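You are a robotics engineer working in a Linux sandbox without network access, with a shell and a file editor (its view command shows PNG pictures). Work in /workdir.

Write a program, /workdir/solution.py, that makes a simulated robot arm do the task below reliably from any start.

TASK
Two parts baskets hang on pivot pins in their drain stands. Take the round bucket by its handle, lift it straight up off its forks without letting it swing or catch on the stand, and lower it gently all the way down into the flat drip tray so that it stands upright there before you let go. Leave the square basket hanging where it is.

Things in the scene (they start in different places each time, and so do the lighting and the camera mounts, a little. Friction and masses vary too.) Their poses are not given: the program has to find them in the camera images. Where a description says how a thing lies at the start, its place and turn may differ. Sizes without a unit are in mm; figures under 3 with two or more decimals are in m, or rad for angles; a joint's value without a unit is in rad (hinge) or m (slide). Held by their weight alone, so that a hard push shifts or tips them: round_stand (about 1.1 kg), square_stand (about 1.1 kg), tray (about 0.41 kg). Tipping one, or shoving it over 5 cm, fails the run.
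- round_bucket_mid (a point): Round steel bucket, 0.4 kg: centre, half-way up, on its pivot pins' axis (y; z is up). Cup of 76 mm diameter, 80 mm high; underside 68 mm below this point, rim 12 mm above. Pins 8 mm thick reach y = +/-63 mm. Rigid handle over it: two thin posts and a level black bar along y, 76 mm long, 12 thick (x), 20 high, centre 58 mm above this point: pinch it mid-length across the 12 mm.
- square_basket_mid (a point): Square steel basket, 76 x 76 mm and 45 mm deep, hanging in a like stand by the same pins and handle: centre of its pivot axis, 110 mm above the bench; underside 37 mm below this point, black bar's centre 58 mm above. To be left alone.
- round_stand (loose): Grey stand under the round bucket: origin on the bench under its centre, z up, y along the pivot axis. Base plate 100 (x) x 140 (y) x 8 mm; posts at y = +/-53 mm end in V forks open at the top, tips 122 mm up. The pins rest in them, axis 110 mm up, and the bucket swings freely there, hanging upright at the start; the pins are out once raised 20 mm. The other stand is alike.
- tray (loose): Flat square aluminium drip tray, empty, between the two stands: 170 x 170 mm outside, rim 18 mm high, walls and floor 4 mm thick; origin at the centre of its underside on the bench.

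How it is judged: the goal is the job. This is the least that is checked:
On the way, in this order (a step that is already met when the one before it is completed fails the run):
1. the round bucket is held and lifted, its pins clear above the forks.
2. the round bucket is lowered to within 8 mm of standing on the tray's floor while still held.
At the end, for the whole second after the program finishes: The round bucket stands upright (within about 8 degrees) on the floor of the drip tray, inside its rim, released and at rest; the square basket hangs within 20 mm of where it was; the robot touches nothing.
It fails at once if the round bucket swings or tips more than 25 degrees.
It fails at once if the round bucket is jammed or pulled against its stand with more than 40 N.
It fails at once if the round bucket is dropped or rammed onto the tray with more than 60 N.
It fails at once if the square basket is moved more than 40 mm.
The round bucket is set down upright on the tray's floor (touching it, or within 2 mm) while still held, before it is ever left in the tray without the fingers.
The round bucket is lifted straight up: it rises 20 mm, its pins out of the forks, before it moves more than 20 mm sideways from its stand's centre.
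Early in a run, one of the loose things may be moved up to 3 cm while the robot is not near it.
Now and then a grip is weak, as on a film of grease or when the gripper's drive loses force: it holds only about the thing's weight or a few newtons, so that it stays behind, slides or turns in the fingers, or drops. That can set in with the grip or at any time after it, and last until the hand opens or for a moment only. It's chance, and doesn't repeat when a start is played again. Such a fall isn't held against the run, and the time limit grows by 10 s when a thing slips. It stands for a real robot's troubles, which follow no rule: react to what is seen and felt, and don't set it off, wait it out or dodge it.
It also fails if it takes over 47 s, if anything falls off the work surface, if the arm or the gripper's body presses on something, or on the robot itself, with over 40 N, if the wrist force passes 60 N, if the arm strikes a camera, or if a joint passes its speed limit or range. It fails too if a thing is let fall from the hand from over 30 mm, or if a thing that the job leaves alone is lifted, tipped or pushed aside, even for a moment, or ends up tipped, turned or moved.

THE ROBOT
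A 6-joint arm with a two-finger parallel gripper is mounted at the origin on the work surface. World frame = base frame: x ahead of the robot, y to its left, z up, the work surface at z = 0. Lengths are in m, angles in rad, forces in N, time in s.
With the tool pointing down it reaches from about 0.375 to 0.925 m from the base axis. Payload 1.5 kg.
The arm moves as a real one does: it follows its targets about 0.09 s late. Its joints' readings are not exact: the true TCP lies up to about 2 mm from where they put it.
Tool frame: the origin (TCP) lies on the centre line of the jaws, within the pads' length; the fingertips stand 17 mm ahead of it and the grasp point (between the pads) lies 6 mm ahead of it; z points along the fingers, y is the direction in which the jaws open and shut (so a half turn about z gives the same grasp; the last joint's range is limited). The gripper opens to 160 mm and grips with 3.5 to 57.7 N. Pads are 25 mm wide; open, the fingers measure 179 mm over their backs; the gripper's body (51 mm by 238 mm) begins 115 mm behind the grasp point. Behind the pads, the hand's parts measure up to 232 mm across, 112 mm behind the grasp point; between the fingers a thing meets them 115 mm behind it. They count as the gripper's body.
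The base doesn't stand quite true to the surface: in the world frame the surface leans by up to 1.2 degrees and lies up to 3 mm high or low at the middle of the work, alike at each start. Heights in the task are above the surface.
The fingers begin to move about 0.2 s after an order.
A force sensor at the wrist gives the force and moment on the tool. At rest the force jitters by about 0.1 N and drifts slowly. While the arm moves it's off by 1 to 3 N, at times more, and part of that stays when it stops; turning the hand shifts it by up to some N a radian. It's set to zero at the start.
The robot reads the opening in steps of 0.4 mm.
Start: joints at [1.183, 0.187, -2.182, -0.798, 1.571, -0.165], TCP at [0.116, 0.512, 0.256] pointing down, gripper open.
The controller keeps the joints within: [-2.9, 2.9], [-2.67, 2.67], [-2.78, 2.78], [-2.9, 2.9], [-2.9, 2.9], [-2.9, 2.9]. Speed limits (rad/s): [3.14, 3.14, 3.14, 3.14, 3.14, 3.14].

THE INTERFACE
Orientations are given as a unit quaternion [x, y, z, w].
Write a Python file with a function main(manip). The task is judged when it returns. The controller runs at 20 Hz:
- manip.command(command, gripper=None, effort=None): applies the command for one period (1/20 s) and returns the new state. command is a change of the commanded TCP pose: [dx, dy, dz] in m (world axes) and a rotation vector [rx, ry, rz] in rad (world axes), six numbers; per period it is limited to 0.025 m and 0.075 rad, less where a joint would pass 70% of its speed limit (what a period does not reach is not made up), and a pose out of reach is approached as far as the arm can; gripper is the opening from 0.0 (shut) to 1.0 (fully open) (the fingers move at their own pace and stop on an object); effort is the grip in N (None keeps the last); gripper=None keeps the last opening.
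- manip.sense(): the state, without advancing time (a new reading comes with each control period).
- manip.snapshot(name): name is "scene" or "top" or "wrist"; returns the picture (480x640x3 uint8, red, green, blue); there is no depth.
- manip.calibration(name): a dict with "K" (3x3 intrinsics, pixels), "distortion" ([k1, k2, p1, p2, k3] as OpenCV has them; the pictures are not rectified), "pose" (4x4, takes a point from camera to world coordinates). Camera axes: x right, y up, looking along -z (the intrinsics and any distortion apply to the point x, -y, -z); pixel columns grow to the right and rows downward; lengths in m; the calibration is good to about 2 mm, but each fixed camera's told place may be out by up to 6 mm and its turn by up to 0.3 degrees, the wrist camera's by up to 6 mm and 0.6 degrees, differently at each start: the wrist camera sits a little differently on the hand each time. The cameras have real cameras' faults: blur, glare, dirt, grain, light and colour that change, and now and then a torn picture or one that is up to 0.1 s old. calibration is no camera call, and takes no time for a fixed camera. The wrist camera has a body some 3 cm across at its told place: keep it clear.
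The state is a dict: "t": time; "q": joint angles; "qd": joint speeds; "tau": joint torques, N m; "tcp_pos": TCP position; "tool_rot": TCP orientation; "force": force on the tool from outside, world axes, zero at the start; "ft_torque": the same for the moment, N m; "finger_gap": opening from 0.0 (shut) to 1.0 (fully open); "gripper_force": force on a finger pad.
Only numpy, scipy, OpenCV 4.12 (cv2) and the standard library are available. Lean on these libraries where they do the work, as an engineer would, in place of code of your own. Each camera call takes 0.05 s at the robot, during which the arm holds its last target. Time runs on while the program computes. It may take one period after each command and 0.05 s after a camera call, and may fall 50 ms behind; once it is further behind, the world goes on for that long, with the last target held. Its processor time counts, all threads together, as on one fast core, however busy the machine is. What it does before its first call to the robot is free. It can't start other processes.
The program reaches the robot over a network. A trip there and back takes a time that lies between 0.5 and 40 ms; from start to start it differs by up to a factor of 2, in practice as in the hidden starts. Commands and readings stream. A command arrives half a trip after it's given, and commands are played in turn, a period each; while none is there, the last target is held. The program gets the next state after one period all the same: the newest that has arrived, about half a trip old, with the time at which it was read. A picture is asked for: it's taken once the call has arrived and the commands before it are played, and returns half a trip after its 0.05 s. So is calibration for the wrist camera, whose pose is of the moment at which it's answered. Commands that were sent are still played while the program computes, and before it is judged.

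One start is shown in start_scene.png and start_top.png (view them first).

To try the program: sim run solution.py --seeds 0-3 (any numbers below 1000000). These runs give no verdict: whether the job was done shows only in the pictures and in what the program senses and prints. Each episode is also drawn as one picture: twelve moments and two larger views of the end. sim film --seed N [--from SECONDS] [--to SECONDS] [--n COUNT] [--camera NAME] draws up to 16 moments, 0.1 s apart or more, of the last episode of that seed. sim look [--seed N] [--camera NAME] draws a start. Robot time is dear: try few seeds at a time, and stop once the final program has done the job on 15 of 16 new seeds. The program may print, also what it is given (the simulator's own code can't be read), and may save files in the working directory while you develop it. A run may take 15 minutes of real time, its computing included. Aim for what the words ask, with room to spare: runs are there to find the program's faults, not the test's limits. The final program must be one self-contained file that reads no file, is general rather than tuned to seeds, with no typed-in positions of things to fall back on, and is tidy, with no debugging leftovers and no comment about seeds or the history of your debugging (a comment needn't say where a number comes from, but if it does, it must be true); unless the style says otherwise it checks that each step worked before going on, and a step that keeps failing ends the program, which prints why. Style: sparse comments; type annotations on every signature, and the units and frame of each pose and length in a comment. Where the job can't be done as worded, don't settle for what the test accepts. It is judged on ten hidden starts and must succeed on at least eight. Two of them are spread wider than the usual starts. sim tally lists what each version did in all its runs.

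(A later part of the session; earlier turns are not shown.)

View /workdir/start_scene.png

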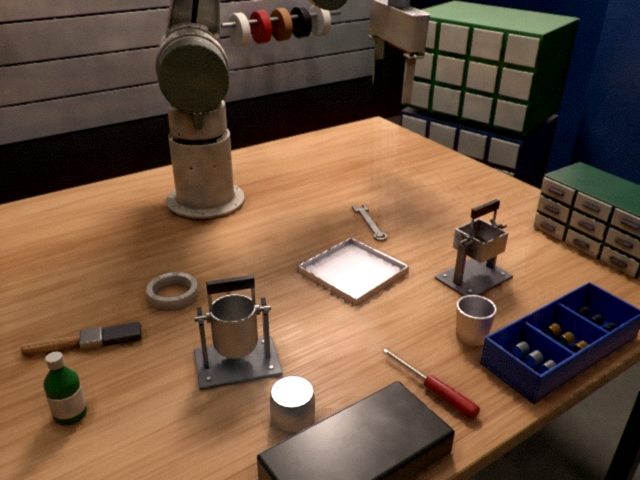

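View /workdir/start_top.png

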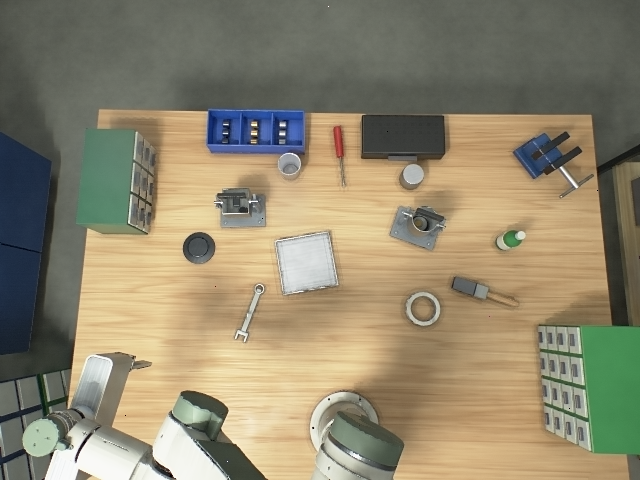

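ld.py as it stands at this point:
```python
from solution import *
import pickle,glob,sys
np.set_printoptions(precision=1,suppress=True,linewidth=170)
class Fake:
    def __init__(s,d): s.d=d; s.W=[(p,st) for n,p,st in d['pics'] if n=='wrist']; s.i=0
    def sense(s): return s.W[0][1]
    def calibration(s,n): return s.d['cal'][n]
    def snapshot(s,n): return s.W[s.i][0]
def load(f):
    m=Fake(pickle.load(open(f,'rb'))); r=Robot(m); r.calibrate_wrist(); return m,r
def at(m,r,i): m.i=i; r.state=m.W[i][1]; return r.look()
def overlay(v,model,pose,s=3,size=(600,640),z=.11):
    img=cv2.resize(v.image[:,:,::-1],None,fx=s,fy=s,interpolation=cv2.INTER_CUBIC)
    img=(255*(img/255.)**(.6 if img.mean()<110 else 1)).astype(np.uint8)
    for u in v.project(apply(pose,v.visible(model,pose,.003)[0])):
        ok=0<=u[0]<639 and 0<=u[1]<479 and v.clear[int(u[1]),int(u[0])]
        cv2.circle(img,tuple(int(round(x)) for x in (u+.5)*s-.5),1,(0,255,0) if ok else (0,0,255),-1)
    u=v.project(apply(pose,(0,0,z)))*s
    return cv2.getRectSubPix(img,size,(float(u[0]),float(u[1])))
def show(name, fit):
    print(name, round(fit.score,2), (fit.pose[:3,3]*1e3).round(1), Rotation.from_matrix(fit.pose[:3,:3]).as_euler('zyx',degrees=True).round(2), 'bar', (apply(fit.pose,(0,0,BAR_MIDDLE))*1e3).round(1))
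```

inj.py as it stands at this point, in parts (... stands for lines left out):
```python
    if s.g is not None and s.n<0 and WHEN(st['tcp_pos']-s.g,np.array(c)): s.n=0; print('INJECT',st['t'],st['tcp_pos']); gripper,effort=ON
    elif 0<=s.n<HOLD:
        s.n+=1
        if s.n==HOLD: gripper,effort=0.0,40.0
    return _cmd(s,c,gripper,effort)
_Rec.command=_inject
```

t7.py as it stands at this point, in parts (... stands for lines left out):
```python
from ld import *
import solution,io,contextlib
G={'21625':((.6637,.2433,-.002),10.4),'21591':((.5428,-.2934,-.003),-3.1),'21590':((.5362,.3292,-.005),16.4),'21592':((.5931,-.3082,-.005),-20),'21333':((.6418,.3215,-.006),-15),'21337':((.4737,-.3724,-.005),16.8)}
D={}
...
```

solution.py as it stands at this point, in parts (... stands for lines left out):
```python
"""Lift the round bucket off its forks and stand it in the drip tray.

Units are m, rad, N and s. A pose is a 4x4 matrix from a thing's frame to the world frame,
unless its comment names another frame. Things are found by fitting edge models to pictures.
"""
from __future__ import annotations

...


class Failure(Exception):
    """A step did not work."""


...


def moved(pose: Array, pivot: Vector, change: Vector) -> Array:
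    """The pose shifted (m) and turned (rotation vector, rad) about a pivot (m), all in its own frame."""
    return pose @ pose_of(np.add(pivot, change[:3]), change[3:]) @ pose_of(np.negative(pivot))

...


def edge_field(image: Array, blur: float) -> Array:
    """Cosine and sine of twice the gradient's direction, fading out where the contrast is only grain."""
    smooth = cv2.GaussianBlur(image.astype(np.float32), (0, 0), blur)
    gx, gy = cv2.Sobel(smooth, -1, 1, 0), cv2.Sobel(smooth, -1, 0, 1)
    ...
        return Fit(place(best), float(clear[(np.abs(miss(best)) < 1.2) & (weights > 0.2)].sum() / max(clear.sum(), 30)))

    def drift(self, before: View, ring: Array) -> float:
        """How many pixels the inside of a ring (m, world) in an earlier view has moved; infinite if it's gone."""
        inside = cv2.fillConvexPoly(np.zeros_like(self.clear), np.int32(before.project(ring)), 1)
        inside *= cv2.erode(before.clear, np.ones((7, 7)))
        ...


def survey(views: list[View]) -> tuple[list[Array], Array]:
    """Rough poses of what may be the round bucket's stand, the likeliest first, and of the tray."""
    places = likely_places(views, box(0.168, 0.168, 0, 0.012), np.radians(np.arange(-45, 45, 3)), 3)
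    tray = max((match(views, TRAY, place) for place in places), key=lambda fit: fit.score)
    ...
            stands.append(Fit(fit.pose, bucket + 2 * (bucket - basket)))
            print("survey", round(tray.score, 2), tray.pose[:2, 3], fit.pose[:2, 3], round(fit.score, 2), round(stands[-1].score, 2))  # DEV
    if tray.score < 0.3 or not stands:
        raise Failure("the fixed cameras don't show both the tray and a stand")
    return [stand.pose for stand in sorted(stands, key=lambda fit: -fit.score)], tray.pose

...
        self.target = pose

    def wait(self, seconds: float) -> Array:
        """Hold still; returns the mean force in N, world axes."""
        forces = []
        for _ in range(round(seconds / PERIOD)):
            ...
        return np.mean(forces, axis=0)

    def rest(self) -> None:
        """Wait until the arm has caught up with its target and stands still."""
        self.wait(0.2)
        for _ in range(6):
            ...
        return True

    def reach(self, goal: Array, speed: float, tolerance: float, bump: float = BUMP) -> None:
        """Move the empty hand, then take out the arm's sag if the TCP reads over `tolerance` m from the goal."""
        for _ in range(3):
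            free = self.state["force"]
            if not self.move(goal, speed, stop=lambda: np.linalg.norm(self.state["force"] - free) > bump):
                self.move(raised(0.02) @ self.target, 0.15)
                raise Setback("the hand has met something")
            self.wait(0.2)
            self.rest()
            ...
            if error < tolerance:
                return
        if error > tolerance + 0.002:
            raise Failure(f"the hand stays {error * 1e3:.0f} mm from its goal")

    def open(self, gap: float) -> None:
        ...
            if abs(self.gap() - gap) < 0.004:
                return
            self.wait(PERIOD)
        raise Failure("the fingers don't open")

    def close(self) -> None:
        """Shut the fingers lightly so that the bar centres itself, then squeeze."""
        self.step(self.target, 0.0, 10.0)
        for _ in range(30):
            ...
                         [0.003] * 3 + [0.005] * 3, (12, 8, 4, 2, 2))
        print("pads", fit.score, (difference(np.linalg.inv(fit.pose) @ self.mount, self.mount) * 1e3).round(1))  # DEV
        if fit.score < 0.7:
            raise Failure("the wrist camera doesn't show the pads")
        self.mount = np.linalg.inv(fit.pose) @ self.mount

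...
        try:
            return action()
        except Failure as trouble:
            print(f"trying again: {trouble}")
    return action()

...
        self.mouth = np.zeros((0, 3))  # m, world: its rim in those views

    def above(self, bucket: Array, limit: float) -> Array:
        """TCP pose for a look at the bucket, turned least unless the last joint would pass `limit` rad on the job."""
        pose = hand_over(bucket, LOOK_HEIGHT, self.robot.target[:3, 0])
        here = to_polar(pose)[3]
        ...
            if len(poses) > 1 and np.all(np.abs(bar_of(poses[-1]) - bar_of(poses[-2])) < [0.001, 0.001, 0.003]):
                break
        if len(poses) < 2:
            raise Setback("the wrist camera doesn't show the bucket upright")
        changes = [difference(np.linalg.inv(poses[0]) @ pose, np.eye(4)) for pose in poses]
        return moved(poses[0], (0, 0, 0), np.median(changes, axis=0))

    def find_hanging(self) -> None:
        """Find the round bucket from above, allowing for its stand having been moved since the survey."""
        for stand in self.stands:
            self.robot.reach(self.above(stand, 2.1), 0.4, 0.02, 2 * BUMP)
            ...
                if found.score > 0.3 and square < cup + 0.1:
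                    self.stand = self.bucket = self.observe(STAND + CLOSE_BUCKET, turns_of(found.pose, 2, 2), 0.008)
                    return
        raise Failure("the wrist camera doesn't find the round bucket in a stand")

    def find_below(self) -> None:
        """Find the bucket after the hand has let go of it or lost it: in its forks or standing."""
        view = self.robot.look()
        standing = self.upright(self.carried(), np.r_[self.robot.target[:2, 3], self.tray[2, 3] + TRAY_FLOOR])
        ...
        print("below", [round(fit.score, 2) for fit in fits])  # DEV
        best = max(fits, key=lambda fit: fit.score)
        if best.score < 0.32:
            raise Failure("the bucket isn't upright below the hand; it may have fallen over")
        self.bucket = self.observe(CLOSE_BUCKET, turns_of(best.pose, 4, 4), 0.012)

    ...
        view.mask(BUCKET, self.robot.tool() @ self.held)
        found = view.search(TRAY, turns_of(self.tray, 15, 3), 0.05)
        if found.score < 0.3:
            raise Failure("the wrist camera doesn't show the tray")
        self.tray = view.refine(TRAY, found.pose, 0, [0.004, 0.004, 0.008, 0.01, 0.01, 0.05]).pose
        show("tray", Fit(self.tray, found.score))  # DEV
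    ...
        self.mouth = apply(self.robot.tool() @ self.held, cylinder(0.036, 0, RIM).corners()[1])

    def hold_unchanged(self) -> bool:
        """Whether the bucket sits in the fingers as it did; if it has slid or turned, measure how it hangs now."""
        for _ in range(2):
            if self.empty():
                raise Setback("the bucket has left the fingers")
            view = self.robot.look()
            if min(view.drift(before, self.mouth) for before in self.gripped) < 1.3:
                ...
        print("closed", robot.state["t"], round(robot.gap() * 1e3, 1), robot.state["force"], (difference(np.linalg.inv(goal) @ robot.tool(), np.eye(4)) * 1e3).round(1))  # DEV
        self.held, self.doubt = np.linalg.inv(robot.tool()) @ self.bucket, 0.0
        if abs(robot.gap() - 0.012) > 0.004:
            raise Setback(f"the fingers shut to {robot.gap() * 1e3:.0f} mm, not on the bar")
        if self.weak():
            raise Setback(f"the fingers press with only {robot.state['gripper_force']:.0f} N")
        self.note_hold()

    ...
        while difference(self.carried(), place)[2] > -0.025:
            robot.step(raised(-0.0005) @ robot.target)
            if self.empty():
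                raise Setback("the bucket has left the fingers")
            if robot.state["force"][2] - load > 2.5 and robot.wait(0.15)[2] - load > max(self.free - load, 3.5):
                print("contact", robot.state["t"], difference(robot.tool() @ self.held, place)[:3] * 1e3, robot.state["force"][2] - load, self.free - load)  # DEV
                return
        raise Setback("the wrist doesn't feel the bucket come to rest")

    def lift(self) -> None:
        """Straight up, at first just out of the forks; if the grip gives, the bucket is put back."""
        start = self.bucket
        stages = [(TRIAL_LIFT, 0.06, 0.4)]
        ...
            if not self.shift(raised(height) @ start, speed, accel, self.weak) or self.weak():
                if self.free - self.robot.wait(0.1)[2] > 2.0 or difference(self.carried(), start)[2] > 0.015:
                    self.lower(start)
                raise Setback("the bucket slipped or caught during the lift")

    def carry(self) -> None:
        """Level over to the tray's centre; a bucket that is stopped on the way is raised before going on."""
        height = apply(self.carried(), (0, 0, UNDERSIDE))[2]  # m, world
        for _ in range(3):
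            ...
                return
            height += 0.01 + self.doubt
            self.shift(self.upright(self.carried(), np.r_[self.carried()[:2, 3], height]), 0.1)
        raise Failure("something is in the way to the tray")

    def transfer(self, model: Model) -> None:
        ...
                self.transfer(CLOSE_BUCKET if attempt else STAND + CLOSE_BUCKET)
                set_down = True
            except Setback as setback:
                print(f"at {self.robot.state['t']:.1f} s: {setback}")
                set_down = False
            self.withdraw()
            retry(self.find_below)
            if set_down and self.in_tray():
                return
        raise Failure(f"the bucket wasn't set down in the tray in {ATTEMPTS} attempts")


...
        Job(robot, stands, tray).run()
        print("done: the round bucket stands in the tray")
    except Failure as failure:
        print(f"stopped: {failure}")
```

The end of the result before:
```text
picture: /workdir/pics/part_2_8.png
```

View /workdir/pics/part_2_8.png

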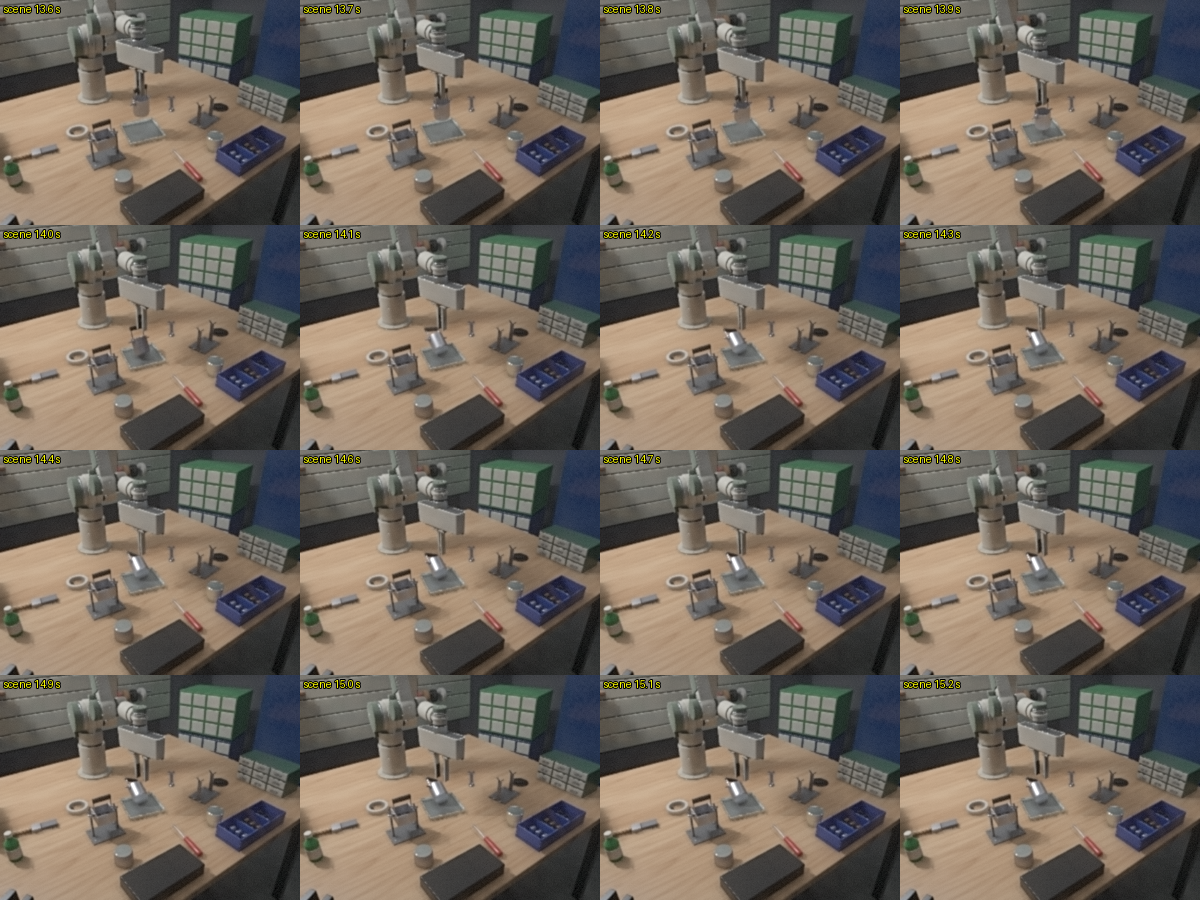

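```bash
cd /workdir; mk(){ cat solution.py rec.py > $1; echo "$2" >> $1; cat inj.py >> $1; }
mk devA.py "SWAP=False; WHEN=lambda d,c: np.hypot(d[0],d[1])>.15 and c[2]<-.0003 and d[2]<-.012; ON=(0.2,None); HOLD=40"
sed -i 's/if s.n==HOLD: gripper,effort=0.0,40.0/if s.n==HOLD and HOLD<20: gripper,effort=0.0,40.0/' devA.py inj.py
sed -i 's/ON=(0.2,None); HOLD=40/ON=(0.15,None); HOLD=5/' devA.py
sim run devA.py --seeds 10 | grep -v drift
cat > t11.py <<'E'
from ld import *
import io,contextlib,time
rng=np.random.default_rng(0)
for f in sorted(glob.glob('data/run_*')):
    with contextlib.redirect_stdout(io.StringIO()): m,r=load(f)
    v=at(m,r,len(m.W)-1); T=r.tool()
    g=pose_of((T[0,3]+rng.uniform(-.08,.08),T[1,3]+rng.uniform(-.08,.08),-.042),(0,0,rng.uniform(-3,3)))
    t=time.process_time(); fit=v.search(CLOSE_BUCKET,turns_of(g,90,6),.11,.003); t=time.process_time()-t
    q=v.refine(CLOSE_BUCKET,v.search(CLOSE_BUCKET,turns_of(fit.pose,4,4),.012).pose,PIVOT,[.004,.004,.008,.015,.015,.05])
    print(f,'%.2f %.2f %.2fs'%(fit.score,q.score,t),(bar_of(q.pose)-T[:3,3])[:2]*1e3)
E
OPENBLAS_NUM_THREADS=1 python3 t11.py
```

```text
seed 10: ran (18.56 s, 0.93 s of it while the program computed)
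  peaks (forces smoothed over 0.04 s; joint_speed as a share of its limit): {'wrist_N': 8.97, 'joint_speed': 0.28}
  printed:
    pads 1.0 [ 3.   2.6 -2.6 -5.8  0.8  3.7]
    survey 0.64 [0.484 0.101] [ 0.503 -0.337] 0.49 0.36
    survey 0.64 [0.484 0.101] [0.524 0.386] 0.46 0.67
    survey 0.64 [0.484 0.101] [0.875 0.264] 0.27 0.31
      reach 3.66 [ -2.   -5.5  -7.2 -19.3  -1.1  -0. ]
    hanging 0.52 0.47 0.32
      observe 0.54 0.78 [520.5 387.2  -3.4] [12.3 -0.3  0.4] bar [519.6 386.1 164.6]
      observe 0.53 0.76 [520.5 387.2  -3.5] [12.4 -0.3  0.4] bar [519.6 386.1 164.5]
      reach 6.55 [-0.4 -0.2 -0.5 -0.4  1.3 -0.1]
      observe 0.45 0.76 [520.8 386.5  -2.7] [12.3 -0.3  0.3] bar [519.7 385.6 165.3]
      observe 0.45 0.76 [520.9 386.5  -2.5] [12.2 -0.4  0.3] bar [519.8 385.6 165.5]
    closed 7.475 11.4 [-0.03  -0.165 -0.108] [ 0.6  0.3  0.4 -0.9  1.5 -1.5]
      tray 0.54 [482.5  84.9  -3.5] [-4.3  0.5  0.5] bar [483.8  83.5 164.5]
    INJECT 13.825 [0.482 0.085 0.143]
      hold 14.53 0.4 0.89 [-0.432  1.157 -9.358] 0.5 [-0.455 -0.187 -1.604] 39.98449623584747
    contact 15.2083 [ 1.858 -0.313  2.808] 8.941730605799695 0.027944520086027214
      reach 17.06 [ 0.6  0.2  0.7  0.2 -1.8  0.2]
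    below [0.63]
      observe 0.59 0.81 [484.4  85.5 -38.9] [12.3 -0.5  0.1] bar [482.9  85.2 129.1]
      observe 0.60 0.82 [484.3  85.6 -39. ] [12.3 -0.5  0.1] bar [482.8  85.2 129. ]
    done: the round bucket stands in the tray
    saved data/run_22248_23798.pkl t 17.0583
seed 10 drawn, picture: /workdir/pics/film_23_10.png
1 run
data/run_21333_5093.pkl 0.48 0.65 0.67s [ 3.8 -1.6]
data/run_21337_5094.pkl 0.53 0.78 0.68s [ 4.1 -2.4]
data/run_21590_7802.pkl 0.64 0.70 0.64s [1.9 0.2]
data/run_21591_7804.pkl 0.46 0.67 0.67s [2.2 1.8]
data/run_21592_7806.pkl 0.50 0.80 0.70s [1.7 2.4]
data/run_21625_7801.pkl 0.49 0.76 0.51s [ 2.3 -0.7]
data/run_21943_14229.pkl 0.43 0.66 0.49s [ 1.2 -1.9]
data/run_22006_16366.pkl 0.28 0.49 0.68s [-41.5  10.1]
data/run_22134_19453.pkl 0.27 0.49 0.36s [-29.8  58.5]
data/run_22171_20915.pkl 0.45 0.71 0.38s [2.5 0.2]
data/run_22248_23798.pkl 0.60 0.80 0.47s [1.4 0.6]
```

```bash
cd /workdir; cp solution.py dev_solution.py; cat > solution.py <<'E'
"""Lift the round bucket off its forks and stand it in the drip tray.

Units are m, rad, N and s. A pose is a 4x4 matrix, in m, from a thing's frame to the world frame,
unless its comment names another frame. Things are found by fitting edge models to pictures.
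"""
from __future__ import annotations

from dataclasses import dataclass
from typing import Any, Callable, Sequence, TypeVar

import cv2
import numpy as np
from scipy import ndimage
from scipy.optimize import least_squares
from scipy.spatial.transform import Rotation

cv2.setNumThreads(1)
Array = np.ndarray
Vector = Sequence[float] | Array
Result = TypeVar("Result")

PERIOD = 0.05  # s
OPENING = 0.160  # m along the tool's y: jaw gap when fully open
APPROACH_GAP = 0.044  # m along the tool's y: jaw gap around the bar
GRIP = 40.0  # N
BUMP = 12.0  # N, change of wrist force that ends a move
ATTEMPTS = 4

# The bucket's frame coincides with its stand's while it hangs there.
UNDERSIDE, PIVOT, RIM, BAR_MIDDLE = 0.042, 0.110, 0.122, 0.168  # m, z in the bucket frame
BAR_THICKNESS = 0.012  # m along the bucket's x
GRASP_HEIGHT = 0.160  # m, z of the TCP in the bucket frame
LOOK_HEIGHT = 0.265  # m, z of the TCP in the bucket frame
TRAY_FLOOR = 0.004  # m, z in the tray frame
TRIAL_LIFT = 0.028  # m along world z: takes the pins out of the forks
CARRY_HEIGHT = 0.148  # m along world z, underside above the stand's origin: clears the fork tips

AREA = np.array([[0.2, -0.65], [0.95, 0.65]])  # m, world x and y: the bench ahead of the robot
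REACH = (0.33, 0.92)  # m from the world's z axis: where in AREA things are looked for
CELL = 0.004  # m along world x and y: grid over AREA

# How far a fit may stray from its guess: shifts in m, then turns in rad, in the thing's own axes.
RESTING_SPREAD = (0.004, 0.004, 0.008, 0.015, 0.015, 0.05)
TRAY_SPREAD = (0.004, 0.004, 0.008, 0.01, 0.01, 0.05)
HELD_SPREAD = (0.0005, 0.002, 0.004, 0.04, 0.005, 0.005)
MOUNT_SPREAD = (0.003, 0.003, 0.003, 0.005, 0.005, 0.005)


class Failure(Exception):
    """A step did not work."""


class Setback(Failure):
    """An attempt went wrong in a way that letting go and starting over may mend."""


# ---------------------------------------------------------------- geometry

def pose_of(position: Vector = (0, 0, 0), rotvec: Vector = (0, 0, 0)) -> Array:
    """Pose from a position (m) and a rotation vector (rad), both in the parent frame."""
    pose = np.eye(4)
    pose[:3, :3] = Rotation.from_rotvec(rotvec).as_matrix()
    pose[:3, 3] = position
    return pose


def raised(dz: float) -> Array:
    """A shift of dz m along z."""
    return pose_of((0, 0, dz))


def turned(yaw: float) -> Array:
    """A turn of yaw rad about z."""
    return pose_of(rotvec=(0, 0, yaw))


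def turns_of(pose: Array, most: float, step: float) -> list[Array]:
    """The pose turned about its own z in steps of `step` degrees, up to `most` either way."""
    return [pose @ turned(yaw) for yaw in np.radians(np.arange(-most, most + step / 2, step))]


def moved(pose: Array, pivot: Vector, change: Vector) -> Array:
    """The pose shifted (m) and turned (rotation vector, rad) about a pivot (m), all in its own frame."""
    return pose @ pose_of(np.add(pivot, change[:3]), change[3:]) @ pose_of(np.negative(pivot))


def apply(pose: Array, points: Vector) -> Array:
    """Points (m) from the pose's own frame to its parent frame."""
    return np.asarray(points) @ pose[:3, :3].T + pose[:3, 3]


def azimuth(vector: Array) -> float:
    return float(np.arctan2(vector[1], vector[0]))


def difference(goal: Array, start: Array) -> Array:
    """Shift (m) and rotation vector (rad) from one pose to another, in their parent frame."""
    return np.r_[goal[:3, 3] - start[:3, 3], Rotation.from_matrix(goal[:3, :3] @ start[:3, :3].T).as_rotvec()]


def to_polar(tool: Array) -> Array:
    """A TCP pose as world azimuth (rad), radius, height (m), then yaw from outward, pitch and roll (rad)."""
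    angle = azimuth(tool[:3, 3])
    local = turned(-angle) @ tool
    return np.r_[angle, local[0, 3], local[2, 3], Rotation.from_matrix(local[:3, :3] * [1, -1, -1]).as_euler("ZYX")]


def from_polar(polar: Array) -> Array:
    """The inverse of to_polar."""
    local = pose_of((polar[1], 0, polar[2]), Rotation.from_euler("ZYX", polar[3:]).as_rotvec())
    return turned(polar[0]) @ local * [1, -1, -1, 1]


def apart(a: Array, b: Array) -> float:
    """Distance (m) between two poses in world x and y."""
    return float(np.linalg.norm(a[:2, 3] - b[:2, 3]))


def lean(a: Array, b: Array) -> float:
    """Angle (rad) between two poses' z axes."""
    return float(np.arccos(np.clip(a[:3, 2] @ b[:3, 2], -1, 1)))


@dataclass
class Prism:
    """A convex solid. Its points, and the eye they are seen from, are in m in the model's frame."""
    outline: Array  # x and y, anticlockwise
    bottom: float
    top: float

    def normals(self) -> Array:
        side = np.roll(self.outline, -1, 0) - self.outline
        return side[:, ::-1] * [1, -1] / np.linalg.norm(side, axis=1, keepdims=True)

    def corners(self) -> Array:
        return np.array([np.c_[self.outline, np.full(len(self.outline), z)] for z in (self.bottom, self.top)])

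    def edges(self, eye: Array) -> Array:
        """End points of the sharp edges, and of a round side's outline."""
        rings = self.corners()
        facing = np.sum(self.normals() * (eye[:2] - self.outline), axis=1) > 0
        upright = (facing != np.roll(facing, 1)) | (len(self.outline) == 4)
        level = np.stack([rings, np.roll(rings, -1, 1)], axis=2).reshape(-1, 2, 3)
        return np.vstack([level, rings.swapaxes(0, 1)[upright]])

    def hides(self, points: Array, eye: Array) -> Array:
        side = self.normals()
        normal = np.vstack([np.c_[side, np.zeros(len(side))], [0, 0, 1], [0, 0, -1]])
        offset = np.r_[np.sum(side * self.outline, axis=1), self.top, -self.bottom] - 1e-5
        rate = (eye - points) @ normal.T + 1e-12
        crossing = (offset - points @ normal.T) / rate
        return np.where(rate < 0, crossing, 0).max(1) < np.where(rate > 0, crossing, 1).min(1)


def box(dx: float, dy: float, bottom: float, top: float, x: float = 0.0, y: float = 0.0) -> Prism:
    """Sizes, heights and centre in m, model frame."""
    return Prism(np.array([[-1, -1], [1, -1], [1, 1], [-1, 1]]) * [dx / 2, dy / 2] + [x, y], bottom, top)


def cylinder(radius: float, bottom: float, top: float) -> Prism:
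    """Radius and heights in m, about the model frame's z."""
    angle = np.linspace(0, 2 * np.pi, 32, endpoint=False)
    return Prism(radius * np.c_[np.cos(angle), np.sin(angle)], bottom, top)


def sample(edges: Array, spacing: float) -> tuple[Array, Array]:
    """Points every `spacing` m along the edges, and their unit tangents, in the edges' frame."""
    start, end = edges.swapaxes(0, 1)
    length = np.linalg.norm(end - start, axis=1)
    along = np.arange(spacing / 2, length.sum(), spacing)
    index = np.searchsorted(np.cumsum(length), along)
    tangents = ((end - start) / length[:, None])[index]
    return end[index] - tangents * (np.cumsum(length)[index] - along)[:, None], tangents


# Models in m, each in its thing's own frame: stand, bucket or tray.
Model = list[Prism]
STAND = [box(0.100, 0.140, 0, 0.008), *(box(0.014, 0.010, 0.008, 0.104, y=y) for y in (-0.053, 0.053))]
BAR = [box(BAR_THICKNESS, 0.076, BAR_MIDDLE - 0.010, BAR_MIDDLE + 0.010)]
ROUND_CUP = [cylinder(0.038, UNDERSIDE, RIM)]
SQUARE_CUP = [box(0.076, 0.076, 0.073, 0.118)]
TRAY = [*(box(0.170, 0.004, 0, 0.018, y=y) for y in (-0.083, 0.083)),
        *(box(0.004, 0.170, 0, 0.018, x=x) for x in (-0.083, 0.083))]
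# As the wrist camera makes it out: the bar short of its rounded ends, the rim's inner edge and the pins.
BUCKET = [box(BAR_THICKNESS, 0.075, BAR_MIDDLE - 0.010, BAR_MIDDLE + 0.010), *ROUND_CUP,
          cylinder(0.035, RIM - 0.001, RIM), box(0.008, 0.126, PIVOT, PIVOT + 1e-4)]


def hand_model(gap: float) -> Model:
    """The fingers, with a margin, and the body's underside at a jaw gap; all in m, tool frame."""
    fingers = [box(0.029, 0.014, -0.109, 0.019, y=side * (gap / 2 + 0.005)) for side in (-1, 1)]
    return fingers + [box(0.051, 0.238, -0.110, -0.109)]


def pad_edges(gap: float) -> Array:
    """The pads' edges that the wrist camera sees against the bench at a jaw gap; all in m, tool frame."""
    pad = np.array([[[-0.0125, gap / 2, -0.040], [-0.0125, gap / 2, 0.012]],
                    [[-0.010, gap / 2, 0.017], [0.010, gap / 2, 0.017]]])
    return np.vstack([pad, pad * [1, -1, 1]])


# ---------------------------------------------------------------- vision

def plan_grid(height: float) -> Array:
    """The cells of AREA at a height, all in m, world frame: x along the columns, y along the rows."""
    return np.stack(np.meshgrid(*(np.arange(*span, CELL) for span in AREA.T), [height]), -1)[:, :, 0]


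def edge_field(image: Array, blur: float) -> Array:
    """Cosine and sine of twice the gradient's direction, fading out where the contrast is only grain."""
    smooth = cv2.GaussianBlur(image.astype(np.float32), (0, 0), blur)
    gx, gy = cv2.Sobel(smooth, -1, 1, 0), cv2.Sobel(smooth, -1, 0, 1)
    xx, yy, xy = (cv2.transform(product, np.ones((1, 3))) for product in (gx * gx, gy * gy, gx * gy))
    grain = max(float(np.median((xx + yy)[::4, ::4])), 100.0)
    return np.dstack([xx - yy, 2 * xy]) / (xx + yy + 9 * grain)[..., None]


@dataclass
class Fit:
    pose: Array  # m, the thing's frame to world
    score: float  # up to about 1: how well the picture bears the model out


class View:
    """An undistorted picture. Poses given to it take a model's frame to world, in m; blur is in pixels."""

    def __init__(self, picture: Array, calibration: dict[str, Any], pose: Array, blur: float) -> None:
        self.K = np.asarray(calibration["K"], float)
        self.pose = pose  # m, camera to world
        image = cv2.undistort(picture, self.K, np.asarray(calibration["distortion"], float))
        self.smooth = cv2.GaussianBlur(image.astype(np.float32), (0, 0), 0.8)
        self.field = edge_field(image, blur)
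        self.clear = np.ones(picture.shape[:2], np.uint8)

    def project(self, points: Array) -> Array:
        """Pixels of points (m, world)."""
        rays = ((points - self.pose[:3, 3]) @ self.pose[:3, :3] * [1, -1, -1]) @ self.K.T
        return rays[..., :2] / rays[..., 2:]

    def mask(self, model: Model, pose: Array) -> None:
        for prism in model:
            pixels = self.project(apply(pose, prism.corners().reshape(-1, 3)))
            cv2.fillConvexPoly(self.clear, cv2.convexHull(np.rint(pixels).astype(np.int32)), 0)
        self.field *= self.clear[..., None]

    def visible(self, model: Model, pose: Array, spacing: float) -> tuple[Array, Array]:
        """Edge points (m, model frame) `spacing` m apart that the model itself doesn't hide, and their tangents."""
        eye = apply(np.linalg.inv(pose), self.pose[:3, 3])  # m, model frame
        points, tangents = sample(np.vstack([prism.edges(eye) for prism in model]), spacing)
        seen = ~np.any([prism.hides(points, eye) for prism in model], axis=0)
        return points[seen], tangents[seen]

    def outline_scores(self, plate: Prism, yaws: Array) -> Array:
        """Match of a level rectangle for each yaw (rad, world) and each cell of AREA."""
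        plan = cv2.remap(self.smooth, np.float32(self.project(plan_grid(plate.top))), None, cv2.INTER_LINEAR,
                         borderMode=cv2.BORDER_REPLICATE)
        field = edge_field(plan, 0.6)
        half = int(np.linalg.norm(plate.outline[0]) / CELL) + 2
        points, tangents = sample(plate.edges(np.zeros(3))[:4], CELL / 2)
        scores = []
        for yaw in yaws:
            kernel = np.zeros((2 * half + 1, 2 * half + 1), np.float32)
            columns, rows, _ = np.rint(apply(turned(yaw), points) / CELL + half).astype(int).T
            np.add.at(kernel, (rows, columns), (tangents[:, 1] ** 2 - tangents[:, 0] ** 2) / len(points))
            response = cv2.transform(field, np.array([[np.cos(2 * yaw), np.sin(2 * yaw)]]))
            scores.append(cv2.dilate(cv2.filter2D(response, -1, kernel), np.ones((5, 5))))
        return np.array(scores)

    def search(self, model: Model, guesses: list[Array], reach: float, step: float = 0.002) -> Fit:
        """Best match within `reach` m of any guessed pose, in steps of `step` m along world x and y."""
        offsets = np.arange(-reach, reach + step / 2, step)
        shifts = np.stack(np.meshgrid(offsets, offsets), -1).reshape(-1, 2).astype(np.float32)
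        best = Fit(guesses[0], -1.0)
        for pose in guesses:
            points, tangents = self.visible(model, pose, 0.006)
            world = apply(pose, points)
            pixels = self.project(world)
            along = (self.project(apply(pose, points + 1e-3 * tangents)) - pixels) @ [1, 1j]
            wanted = -along ** 2 / np.abs(along) / np.abs(along).sum()
            slope = np.float32([self.project(world + 1e-3 * axis) - pixels for axis in np.eye(3)[:2]]) / 1e-3
            seen = cv2.remap(self.field, np.float32(pixels) + np.tensordot(shifts, slope, 1), None, cv2.INTER_LINEAR)
            scores = seen.reshape(len(shifts), -1) @ np.float32(np.c_[wanted.real, wanted.imag]).ravel()
            if scores.max() > best.score:
                best = Fit(pose_of((*shifts[scores.argmax()], 0)) @ pose, float(scores.max()))
        return best

    def nearest_edges(self, pixels: Array, normals: Array, reach: float) -> tuple[Array, Array]:
        """The strongest edge within about `reach` pixels along each normal, and a weight from 0 to 1."""
        steps = np.arange(-1.5 * reach, 1.5 * reach + 0.1, 0.25)
        line = pixels[:, None] + steps[:, None] * normals[:, None]
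        across = normals[:, None, ::-1] * [1, -1]
        profile = np.mean([cv2.remap(self.smooth, np.float32(line + k * across), None, cv2.INTER_CUBIC)
                           for k in (-1.5, 0, 1.5)], axis=0)
        slope = np.linalg.norm(ndimage.gaussian_filter1d(profile, 1.5, axis=1, order=1, mode="nearest"), axis=2)
        peak = slope == ndimage.maximum_filter1d(slope, 5, axis=1)
        peak[:, [0, -1]] = False
        merit = slope * peak * np.exp(-0.5 * (steps / reach) ** 2)
        return pixels + steps[merit.argmax(1), None] * normals, np.minimum(merit.max(1) / 2.5, 1)

    def align(self, points: Array, tangents: Array, guess: Array, pivot: Vector, spread: Vector,
              reaches: Vector) -> Fit:
        """Fit edge points to the picture, turning about a pivot (both m, model frame); reaches are in pixels."""
        def place(change: Array) -> Array:
            return moved(guess, pivot, change * spread)

        def miss(change: Array) -> Array:
            return np.sum((self.project(apply(place(change), points)) - targets) * normals, axis=1)

        def cost(change: Array) -> Array:
            """Cauchy loss on the edges, plain squares on the change."""
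            scaled = miss(change) / max(reach / 3, 0.7)
            return np.r_[0.5 * weights * np.sign(scaled) * np.sqrt(np.log1p(scaled ** 2)), change]

        best = np.zeros(6)
        for reach in reaches:
            pixels = self.project(apply(place(best), points))
            along = self.project(apply(place(best), points + 1e-3 * tangents)) - pixels
            length = np.linalg.norm(along, axis=1)
            normals = along[:, ::-1] * [1, -1] / length[:, None]
            targets, weights = self.nearest_edges(pixels, normals, reach)
            clear = cv2.remap(self.clear, np.float32(pixels[None]), None, cv2.INTER_NEAREST)[0]
            share = clear * np.minimum(length / np.median(length), 1)  # edges seen end-on count for less
            weights *= np.sqrt(share)
            best = least_squares(cost, best, max_nfev=6).x
        return Fit(place(best), float(share[(np.abs(miss(best)) < 1.2) & (weights > 0.2)].sum() / max(share.sum(), 30)))

    def refine(self, model: Model, guess: Array, pivot: float, spread: Vector, reaches: Vector = (5, 3, 2, 2)) -> Fit:
        """Fit a model, turning about a point `pivot` m up its own z."""
        return self.align(*self.visible(model, guess, 0.003), guess, (0, 0, pivot), spread, reaches)

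    def drift(self, before: View, ring: Array) -> float:
        """How many pixels the inside of a ring (m, world) in an earlier view has moved; infinite if it's gone."""
        inside = cv2.fillConvexPoly(np.zeros_like(self.clear), np.int32(before.project(ring)), 1)
        inside *= cv2.erode(before.clear, np.ones((7, 7)))
        x, y, width, height = cv2.boundingRect(inside)
        patch, window = np.s_[y:y + height, x:x + width], np.s_[y - 5:y + height + 5, x - 5:x + width + 5]
        scores = cv2.matchTemplate(self.field[window], before.field[patch], cv2.TM_CCORR_NORMED, mask=inside[patch])
        fine = cv2.resize(scores, None, fx=5, fy=5, interpolation=cv2.INTER_CUBIC)
        _, best, _, where = cv2.minMaxLoc(fine)
        return float(np.linalg.norm(np.subtract(where, len(fine) // 2)) / 5) if best > 0.55 else np.inf


def likely_places(views: list[View], plate: Prism, yaws: Array, count: int) -> list[Array]:
    """Poses on the bench at which the views show the plate's outline best; yaws in rad, world."""
    scores = sum(view.outline_scores(plate, yaws) for view in views)
    cells = plan_grid(0.0)
    radius = np.linalg.norm(cells, axis=2)
    best = np.where((radius > REACH[0]) & (radius < REACH[1]), scores.max(0), -1).astype(np.float32)
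    poses = []
    for _ in range(count):
        row, column = np.unravel_index(best.argmax(), best.shape)
        poses.append(pose_of(cells[row, column], (0, 0, yaws[scores[:, row, column].argmax()])))
        cv2.circle(best, (int(column), int(row)), 12, -1, -1)
    return poses


def match(views: list[View], model: Model, guess: Array) -> Fit:
    """Each fixed camera has its own error, so each is matched alone near the guessed pose and they are averaged."""
    fits = [view.search(model, turns_of(guess, 3, 3), 0.016) for view in views]
    pose = guess.copy()
    pose[:3, 3] = np.mean([fit.pose[:3, 3] for fit in fits], axis=0)
    return Fit(pose, float(np.mean([fit.score for fit in fits])))


def survey(views: list[View]) -> tuple[list[Array], Array]:
    """Rough poses of what may be the round bucket's stand, the likeliest first, and of the tray."""
    rim, plate = box(0.168, 0.168, 0, 0.012), box(0.100, 0.140, 0, 0.006)  # m, tray frame and stand frame
    places = likely_places(views, rim, np.radians(np.arange(-45, 45, 3)), 3)
    tray = max((match(views, TRAY, place) for place in places), key=lambda fit: fit.score)
    places = likely_places(views, plate, np.radians(np.arange(-90, 90, 5)), 24)
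    fits = [match(views, STAND + BAR, place) for place in places if apart(place, tray.pose) > 0.11]
    stands: list[Fit] = []
    for fit in sorted(fits, key=lambda fit: -fit.score):
        if len(stands) < 3 and fit.score > 0.2 and all(apart(fit.pose, other.pose) > 0.12 for other in stands):
            as_round, as_square = (match(views, STAND + BAR + cup, fit.pose).score for cup in (ROUND_CUP, SQUARE_CUP))
            stands.append(Fit(fit.pose, as_round + 2 * (as_round - as_square)))
    if tray.score < 0.3 or not stands:
        raise Failure("the fixed cameras don't show both the tray and a stand")
    return [stand.pose for stand in sorted(stands, key=lambda fit: -fit.score)], tray.pose


# ---------------------------------------------------------------- robot

class Robot:
    """Poses are the TCP's, in m, tool frame to world; gaps are in m along the tool's y."""

    def __init__(self, manip: Any) -> None:
        self.manip = manip
        self.state = manip.sense()
        self.target = self.tool()  # where the commands so far will leave the arm
        self.rest()
        self.target = self.tool()
        self.wrist = manip.calibration("wrist")
        self.mount = np.linalg.inv(self.tool()) @ self.wrist["pose"]  # m, camera to tool frame

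    def tool(self) -> Array:
        return pose_of(self.state["tcp_pos"], Rotation.from_quat(self.state["tool_rot"]).as_rotvec())

    def gap(self) -> float:
        return self.state["finger_gap"] * OPENING

    def step(self, pose: Array, gap: float | None = None, effort: float | None = None) -> None:
        opening = None if gap is None else gap / OPENING
        self.state = self.manip.command(difference(pose, self.target), gripper=opening, effort=effort)
        self.target = pose

    def wait(self, seconds: float) -> Array:
        """Hold still; returns the mean force in N, world axes."""
        forces = []
        for _ in range(round(seconds / PERIOD)):
            self.step(self.target)
            forces.append(self.state["force"])
        return np.mean(forces, axis=0)

    def rest(self) -> None:
        """Wait until the arm has caught up with its target and stands still."""
        self.wait(0.2)
        for _ in range(6):
            before = self.tool()
            self.wait(0.1)
            if np.linalg.norm(difference(self.tool(), before)[:3]) < 0.0004:  # m, world
                return

    def move(self, goal: Array, speed: float, accel: float = 1.0, stop: Callable[[], bool] = lambda: False) -> bool:
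        """Move round the base to the goal within speed (m/s) and accel (m/s2); False if stopped short."""
        start = to_polar(self.target)
        change = to_polar(goal) - start
        length = np.linalg.norm([change[0] * (start[1] + max(change[1], 0)), change[1], change[2]])  # m of path
        angle = np.linalg.norm(change[3:] + [change[0], 0, 0])  # rad that the hand turns
        duration = max(np.pi / 2 * max(length / speed, angle / 1.35), np.pi * np.sqrt(length / accel / 2), 0.15)
        count = int(np.ceil(duration / PERIOD))
        for share in (1 - np.cos(np.pi * np.arange(1, count + 1) / count)) / 2:
            self.step(from_polar(start + share * change))
            if stop():
                return False
        return True

    def reach(self, goal: Array, speed: float, tolerance: float, bump: float = BUMP) -> None:
        """Move the empty hand, then take out the arm's sag if the TCP reads over `tolerance` m from the goal."""
        for _ in range(3):
            free = self.state["force"]
            if not self.move(goal, speed, stop=lambda: np.linalg.norm(self.state["force"] - free) > bump):
                self.move(raised(0.02) @ self.target, 0.15)
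                raise Setback("the hand has met something")
            self.wait(0.2)
            self.rest()
            self.target = self.tool()
            error = np.linalg.norm(difference(goal, self.target)[:3])  # m, world
            if error < tolerance:
                return
        if error > tolerance + 0.002:
            raise Failure(f"the hand stays {error * 1e3:.0f} mm from its goal")

    def open(self, gap: float) -> None:
        self.step(self.target, gap)
        for _ in range(60):
            if abs(self.gap() - gap) < 0.004:
                return
            self.wait(PERIOD)
        raise Failure("the fingers don't open")

    def close(self) -> None:
        """Shut the fingers lightly so that the bar centres itself, then squeeze."""
        self.step(self.target, 0.0, GRIP / 4)
        for _ in range(30):
            before = self.gap()
            self.wait(0.1)
            if self.gap() < APPROACH_GAP - 0.005 and before - self.gap() < 0.0005:
                break
        self.step(self.target, 0.0, GRIP)
        self.wait(0.2)

    def fixed_views(self) -> list[View]:
        calibrations = {name: self.manip.calibration(name) for name in ("top", "scene")}
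        pictures = {name: self.manip.snapshot(name) for name in calibrations}
        return [View(pictures[name], told, np.asarray(told["pose"]), 0.9) for name, told in calibrations.items()]

    def look(self) -> View:
        view = View(self.manip.snapshot("wrist"), self.wrist, self.tool() @ self.mount, 1.5)
        view.mask(hand_model(self.gap()), self.tool())
        return view

    def calibrate_wrist(self) -> None:
        """Correct the wrist camera's mount from where it sees the open pads; this view's world is the tool frame."""
        view = View(self.manip.snapshot("wrist"), self.wrist, self.mount, 1.5)
        points, tangents = sample(pad_edges(self.gap()), 0.001)
        fit = view.align(points, tangents, np.eye(4), self.mount[:3, 3], MOUNT_SPREAD, (12, 8, 4, 2, 2))
        if fit.score < 0.7:
            raise Failure("the wrist camera doesn't show the pads")
        self.mount = np.linalg.inv(fit.pose) @ self.mount


# ---------------------------------------------------------------- task

def retry(action: Callable[[], Result]) -> Result:
    for _ in range(2):
        try:
            return action()
        except Failure as trouble:
            print(f"trying again: {trouble}")
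    return action()


def hand_over(bucket: Array, height: float, hint: Array) -> Array:
    """TCP pose across the bar at a height (m, bucket frame), its x axis along the bar and nearest hint (world)."""
    side = 1.0 if bucket[:3, 1] @ hint > 0 else -1.0
    return bucket @ np.array([[0, side, 0, 0], [side, 0, 0, 0], [0, 0, -1, height], [0, 0, 0, 1]])


class Job:
    """A `bucket`, `goal` or `place` is a pose of the bucket: m, bucket frame to world."""

    def __init__(self, robot: Robot, stands: list[Array], tray: Array) -> None:
        self.robot = robot
        self.stands = stands  # m, each candidate stand to world
        self.stand = stands[0]  # m, the round bucket's stand to world
        self.tray = tray  # m, tray to world
        self.bucket = stands[0]  # m, bucket to world where it last was at rest
        self.held = np.eye(4)  # m, bucket to tool frame
        self.doubt = 0.0  # m along world z, added to the clearances once the bucket has slid
        self.free = 0.0  # N along world z, the wrist's reading with nothing in the hand
        self.gripped: list[View] = []  # the bucket as it sits in the fingers
        self.mouth = np.zeros((0, 3))  # m, world: its rim in those views

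    def above(self, bucket: Array, limit: float) -> Array:
        """TCP pose for a look at the bucket, turned least unless the last joint would pass `limit` rad on the job."""
        pose = hand_over(bucket, LOOK_HEIGHT, self.robot.target[:3, 0])
        here = to_polar(pose)[3]
        at_tray = here + azimuth(pose[:3, 3]) - azimuth(self.tray[:3, 3])
        return pose if max(abs(here), abs(at_tray)) < limit else pose @ turned(np.pi)

    def carried(self) -> Array:
        """The bucket's pose with the hand at its target."""
        return self.robot.target @ self.held

    def upright(self, underside: Array) -> Array:
        """The carried bucket's pose made level as it hung, with its underside at a point (m, world)."""
        pose = self.stand @ turned(azimuth(self.stand[:3, :3].T @ self.carried()[:3, 0]))
        pose[:3, 3] = underside - UNDERSIDE * pose[:3, 2]
        return pose

    def height_over(self, place: Array) -> float:
        """The carried bucket's height above a place, in m along world z."""
        return float(self.carried()[2, 3] - place[2, 3])

    def empty(self) -> bool:
        return self.robot.gap() < BAR_THICKNESS / 2

    def weak(self) -> bool:
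        return self.robot.state["gripper_force"] < 0.7 * GRIP

    def in_tray(self) -> bool:
        underside = apply(np.linalg.inv(self.tray) @ self.bucket, (0, 0, UNDERSIDE))  # m, tray frame
        return bool(np.all(np.abs(underside) < [0.04, 0.04, 0.025])) and lean(self.bucket, self.stand) < 0.1

    def observe(self, model: Model, guesses: list[Array], reach: float) -> Array:
        """The bucket's pose within `reach` m of the guesses: the median of pictures taken until two agree."""
        poses: list[Array] = []
        for _ in range(7):
            view = self.robot.look()
            fit = view.refine(model, view.search(model, guesses, reach).pose, PIVOT, RESTING_SPREAD)
            if fit.score < 0.55:
                continue
            poses.append(fit.pose)
            bars = [apply(pose, (0, 0, BAR_MIDDLE)) for pose in poses[-2:]]  # m, world
            if len(bars) == 2 and np.all(np.abs(bars[0] - bars[1]) < [0.001, 0.001, 0.003]):
                break
        if len(poses) < 2:
            raise Setback("the wrist camera doesn't show the bucket upright")
        changes = [difference(np.linalg.inv(poses[0]) @ pose, np.eye(4)) for pose in poses]
        return moved(poses[0], (0, 0, 0), np.median(changes, axis=0))

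    def find_hanging(self) -> None:
        """Find the round bucket from above, allowing for its stand having been moved since the survey."""
        for stand in self.stands:
            self.robot.reach(self.above(stand, 2.1), speed=0.4, tolerance=0.02, bump=2 * BUMP)
            for turn, reach in ((12, 0.05), (28, 0.07)):  # degrees; m along world x and y
                view = self.robot.look()
                found = view.search(STAND + BUCKET, turns_of(stand, turn, 4), reach)
                as_round, as_square = (view.search(cup, [found.pose], 0.006).score for cup in (ROUND_CUP, SQUARE_CUP))
                if found.score > 0.3 and as_square < as_round + 0.1:
                    self.stand = self.bucket = self.observe(STAND + BUCKET, turns_of(found.pose, 2, 2), 0.008)
                    return
        raise Failure("the wrist camera doesn't find the round bucket in a stand")

    def find_below(self) -> None:
        """Find the bucket after the hand has let go of it or lost it: in its forks or standing."""
        view = self.robot.look()
        standing = self.upright(np.r_[self.robot.target[:2, 3], self.tray[2, 3] + TRAY_FLOOR])
        fits = [view.search(BUCKET, turns_of(standing, 6, 6), 0.02)]
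        if apart(standing, self.stand) < 0.1:
            fits.append(view.search(BUCKET, turns_of(self.stand, 8, 4), 0.02))
        if max(fit.score for fit in fits) < 0.45:
            fits.append(view.search(BUCKET, turns_of(standing, 90, 6), 0.11, 0.003))
        best = max(fits, key=lambda fit: fit.score)
        if best.score < 0.32:
            raise Failure("the bucket isn't upright below the hand; it may have fallen over")
        self.bucket = self.observe(BUCKET, turns_of(best.pose, 4, 4), 0.012)

    def find_tray(self) -> None:
        view = self.robot.look()
        view.mask(BAR + ROUND_CUP, self.robot.tool() @ self.held)
        found = view.search(TRAY, turns_of(self.tray, 15, 3), 0.05)
        if found.score < 0.3:
            raise Failure("the wrist camera doesn't show the tray")
        self.tray = view.refine(TRAY, found.pose, 0, TRAY_SPREAD).pose

    def note_hold(self) -> None:
        self.gripped = [self.robot.look(), self.robot.look()]
        self.mouth = apply(self.robot.tool() @ self.held, cylinder(0.036, 0, RIM).corners()[1])

    def hold_unchanged(self) -> bool:
        """Whether the bucket sits in the fingers as it did; if it has slid or turned, measure how it hangs now."""
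        for _ in range(2):
            if self.empty():
                raise Setback("the bucket has left the fingers")
            view = self.robot.look()
            if min(view.drift(before, self.mouth) for before in self.gripped) < 1.3:
                return True
        # Slides in m along the bucket's z, turns in rad about its x.
        guesses = [moved(self.robot.tool() @ self.held, (0, 0, BAR_MIDDLE), (0, 0, slide, turn, 0, 0))
                   for slide in np.arange(-0.04, 0.005, 0.004) for turn in np.linspace(-0.28, 0.28, 9)]
        fit = view.refine(BUCKET, view.search(BUCKET, guesses, 0).pose, BAR_MIDDLE, HELD_SPREAD, (3, 2, 2))
        self.doubt = 0.03
        if fit.score > 0.5:
            self.held, self.doubt = np.linalg.inv(self.robot.tool()) @ fit.pose, 0.01
        print(f"at {self.robot.state['t']:.1f} s: the bucket has moved in the fingers")
        self.note_hold()
        return False

    def grasp(self, model: Model) -> None:
        robot = self.robot
        robot.step(robot.target, APPROACH_GAP)
        robot.move(self.above(self.bucket, 2.6), speed=0.2)
        robot.open(APPROACH_GAP)
        robot.reach(hand_over(self.bucket, GRASP_HEIGHT, robot.target[:3, 0]), speed=0.13, tolerance=0.004)
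        self.bucket = self.observe(model, [self.bucket], 0.004)
        pinch = hand_over(self.bucket, GRASP_HEIGHT, robot.target[:3, 0])  # m, tool frame to world
        error = apply(np.linalg.inv(pinch), robot.state["tcp_pos"])  # m, tool axes
        if np.any(np.abs(error) > [0.0015, 0.0007, 0.004]):
            robot.reach(pinch, speed=0.05, tolerance=0.0012)
        self.free = robot.state["force"][2]
        robot.close()
        self.held, self.doubt = np.linalg.inv(robot.tool()) @ self.bucket, 0.0
        if abs(robot.gap() - BAR_THICKNESS) > 0.004:
            raise Setback(f"the fingers shut to {robot.gap() * 1e3:.0f} mm, not on the bar")
        if self.weak():
            raise Setback(f"the fingers press with only {robot.state['gripper_force']:.0f} N")
        self.note_hold()

    def shift(self, goal: Array, speed: float, accel: float = 0.7, stop: Callable[[], bool] = lambda: False) -> bool:
        """Carry the bucket to a goal; False if it was stopped, met something or moved in the fingers."""
        robot = self.robot
        load = robot.state["force"]
        arrived = robot.move(goal @ np.linalg.inv(self.held), speed, accel,
                             lambda: stop() or self.empty() or np.linalg.norm(robot.state["force"] - load) > BUMP)
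        robot.rest()
        return self.hold_unchanged() and arrived

    def lower(self, place: Array) -> None:
        """Bring the bucket down at a place, creeping the last of the way until the wrist feels its weight borne."""
        robot = self.robot
        for clearance, speed in ((0.045, 0.2), (0.012, 0.06)):  # m along world z; m/s
            if self.height_over(place) > clearance + self.doubt:
                self.shift(raised(clearance + self.doubt) @ place, speed)
        load = robot.wait(0.1)[2]
        weight = max(self.free - load, 3.5)
        while self.height_over(place) > -0.025:
            robot.step(raised(-0.01 * PERIOD) @ robot.target)
            if self.empty():
                raise Setback("the bucket has left the fingers")
            if robot.state["force"][2] - load > 2.5 and robot.wait(0.15)[2] - load > weight:
                return
        raise Setback("the wrist doesn't feel the bucket come to rest")

    def lift(self) -> None:
        """Straight up, at first just out of the forks; if the grip gives, the bucket is put back."""
        stages = [(TRIAL_LIFT, 0.06, 0.4)]  # m along world z; m/s; m/s2
        if not self.in_tray():
            stages.append((self.stand[2, 3] + CARRY_HEIGHT - UNDERSIDE - self.bucket[2, 3], 0.2, 0.7))
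        for height, speed, accel in stages:
            if not self.shift(raised(height) @ self.bucket, speed, accel, self.weak) or self.weak():
                if self.free - self.robot.wait(0.1)[2] > 2.0 or self.height_over(self.bucket) > 0.015:
                    self.lower(self.bucket)
                raise Setback("the bucket slipped or caught during the lift")

    def carry(self) -> None:
        """Level over to the tray's centre; a bucket that is stopped on the way is raised before going on."""
        height = apply(self.carried(), (0, 0, UNDERSIDE))[2]  # m, world z
        for _ in range(3):
            goal = self.upright(np.r_[self.tray[:2, 3], height])
            if self.shift(goal, speed=0.35, accel=1.0) or apart(self.carried(), goal) < 0.02:
                return
            height += 0.01 + self.doubt
            self.shift(self.upright(np.r_[self.carried()[:2, 3], height]), speed=0.1)
        raise Failure("something is in the way to the tray")

    def transfer(self, model: Model) -> None:
        self.grasp(model)
        self.lift()
        self.carry()
        retry(self.find_tray)
        if apart(self.carried(), self.tray) > 0.02:
            self.carry()
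        self.lower(self.upright(apply(self.tray, (0, 0, TRAY_FLOOR))))

    def withdraw(self) -> None:
        robot = self.robot
        robot.open(APPROACH_GAP)
        rise = self.stand[2, 3] + LOOK_HEIGHT - 0.02 - robot.target[2, 3]  # m along world z
        robot.reach(raised(max(rise, 0)) @ robot.target, speed=0.2, tolerance=0.02)

    def run(self) -> None:
        retry(self.find_hanging)
        for attempt in range(ATTEMPTS):
            try:
                self.transfer(BUCKET if attempt else STAND + BUCKET)
                set_down = True
            except Setback as setback:
                print(f"at {self.robot.state['t']:.1f} s: {setback}")
                set_down = False
            self.withdraw()
            retry(self.find_below)
            if set_down and self.in_tray():
                print(f"done: the bucket stands {apart(self.bucket, self.tray) * 1e3:.0f} mm from the tray's centre, "
                      f"leaning {np.degrees(lean(self.bucket, self.stand)):.1f} degrees")
                return
        raise Failure(f"the bucket wasn't set down in the tray in {ATTEMPTS} attempts")


def main(manip: Any) -> None:
    try:
        robot = Robot(manip)
        retry(robot.calibrate_wrist)
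        stands, tray = retry(lambda: survey(robot.fixed_views()))
        Job(robot, stands, tray).run()
    except Failure as failure:
        print(f"stopped: {failure}")
E
python3 -c "import solution"; awk 'length>120' solution.py
mk(){ cat solution.py rec.py > $1; echo "$2" >> $1; cat inj.py >> $1; }
mk devA.py "SWAP=False; WHEN=lambda d,c: d[2]>.035; ON=(0.085,None); HOLD=1"
cat solution.py rec.py > devB.py; cat >> devB.py <<'E'
_lower=Job.lower; _n=[0]
def _l(self,place):
    _n[0]+=1
    if _n[0]==1:
        _lower(self,pose_of((.02,-.015,0))@place@turned(.5)); raise Setback('forced restart from standing')
    _lower(self,place)
Job.lower=_l
E
sim run devA.py --seeds 11; sim run devB.py --seeds 12
```

```text
seed 11: ran (40.83 s, 2.03 s of it while the program computed)
  peaks (forces smoothed over 0.04 s; joint_speed as a share of its limit): {'wrist_N': 6.35, 'joint_speed': 0.2}
  printed:
    INJECT 14.0333 [ 0.584 -0.38   0.199]
    at 14.7 s: the bucket has moved in the fingers
    at 20.6 s: the bucket slipped or caught during the lift
    done: the bucket stands 2 mm from the tray's centre, leaning 0.4 degrees
    saved data/run_22444_25558.pkl t 39.175
seed 11 drawn, picture: /workdir/pics/film_24_11.png
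1 run
seed 12: ran (35.34 s, 1.12 s of it while the program computed)
  peaks (forces smoothed over 0.04 s; joint_speed as a share of its limit): {'wrist_N': 7.49, 'joint_speed': 0.34}
  printed:
    at 21.0 s: forced restart from standing
    done: the bucket stands 2 mm from the tray's centre, leaning 0.2 degrees
    saved data/run_22499_27899.pkl t 33.7917
seed 12 drawn, picture: /workdir/pics/film_25_12.png
1 run
```

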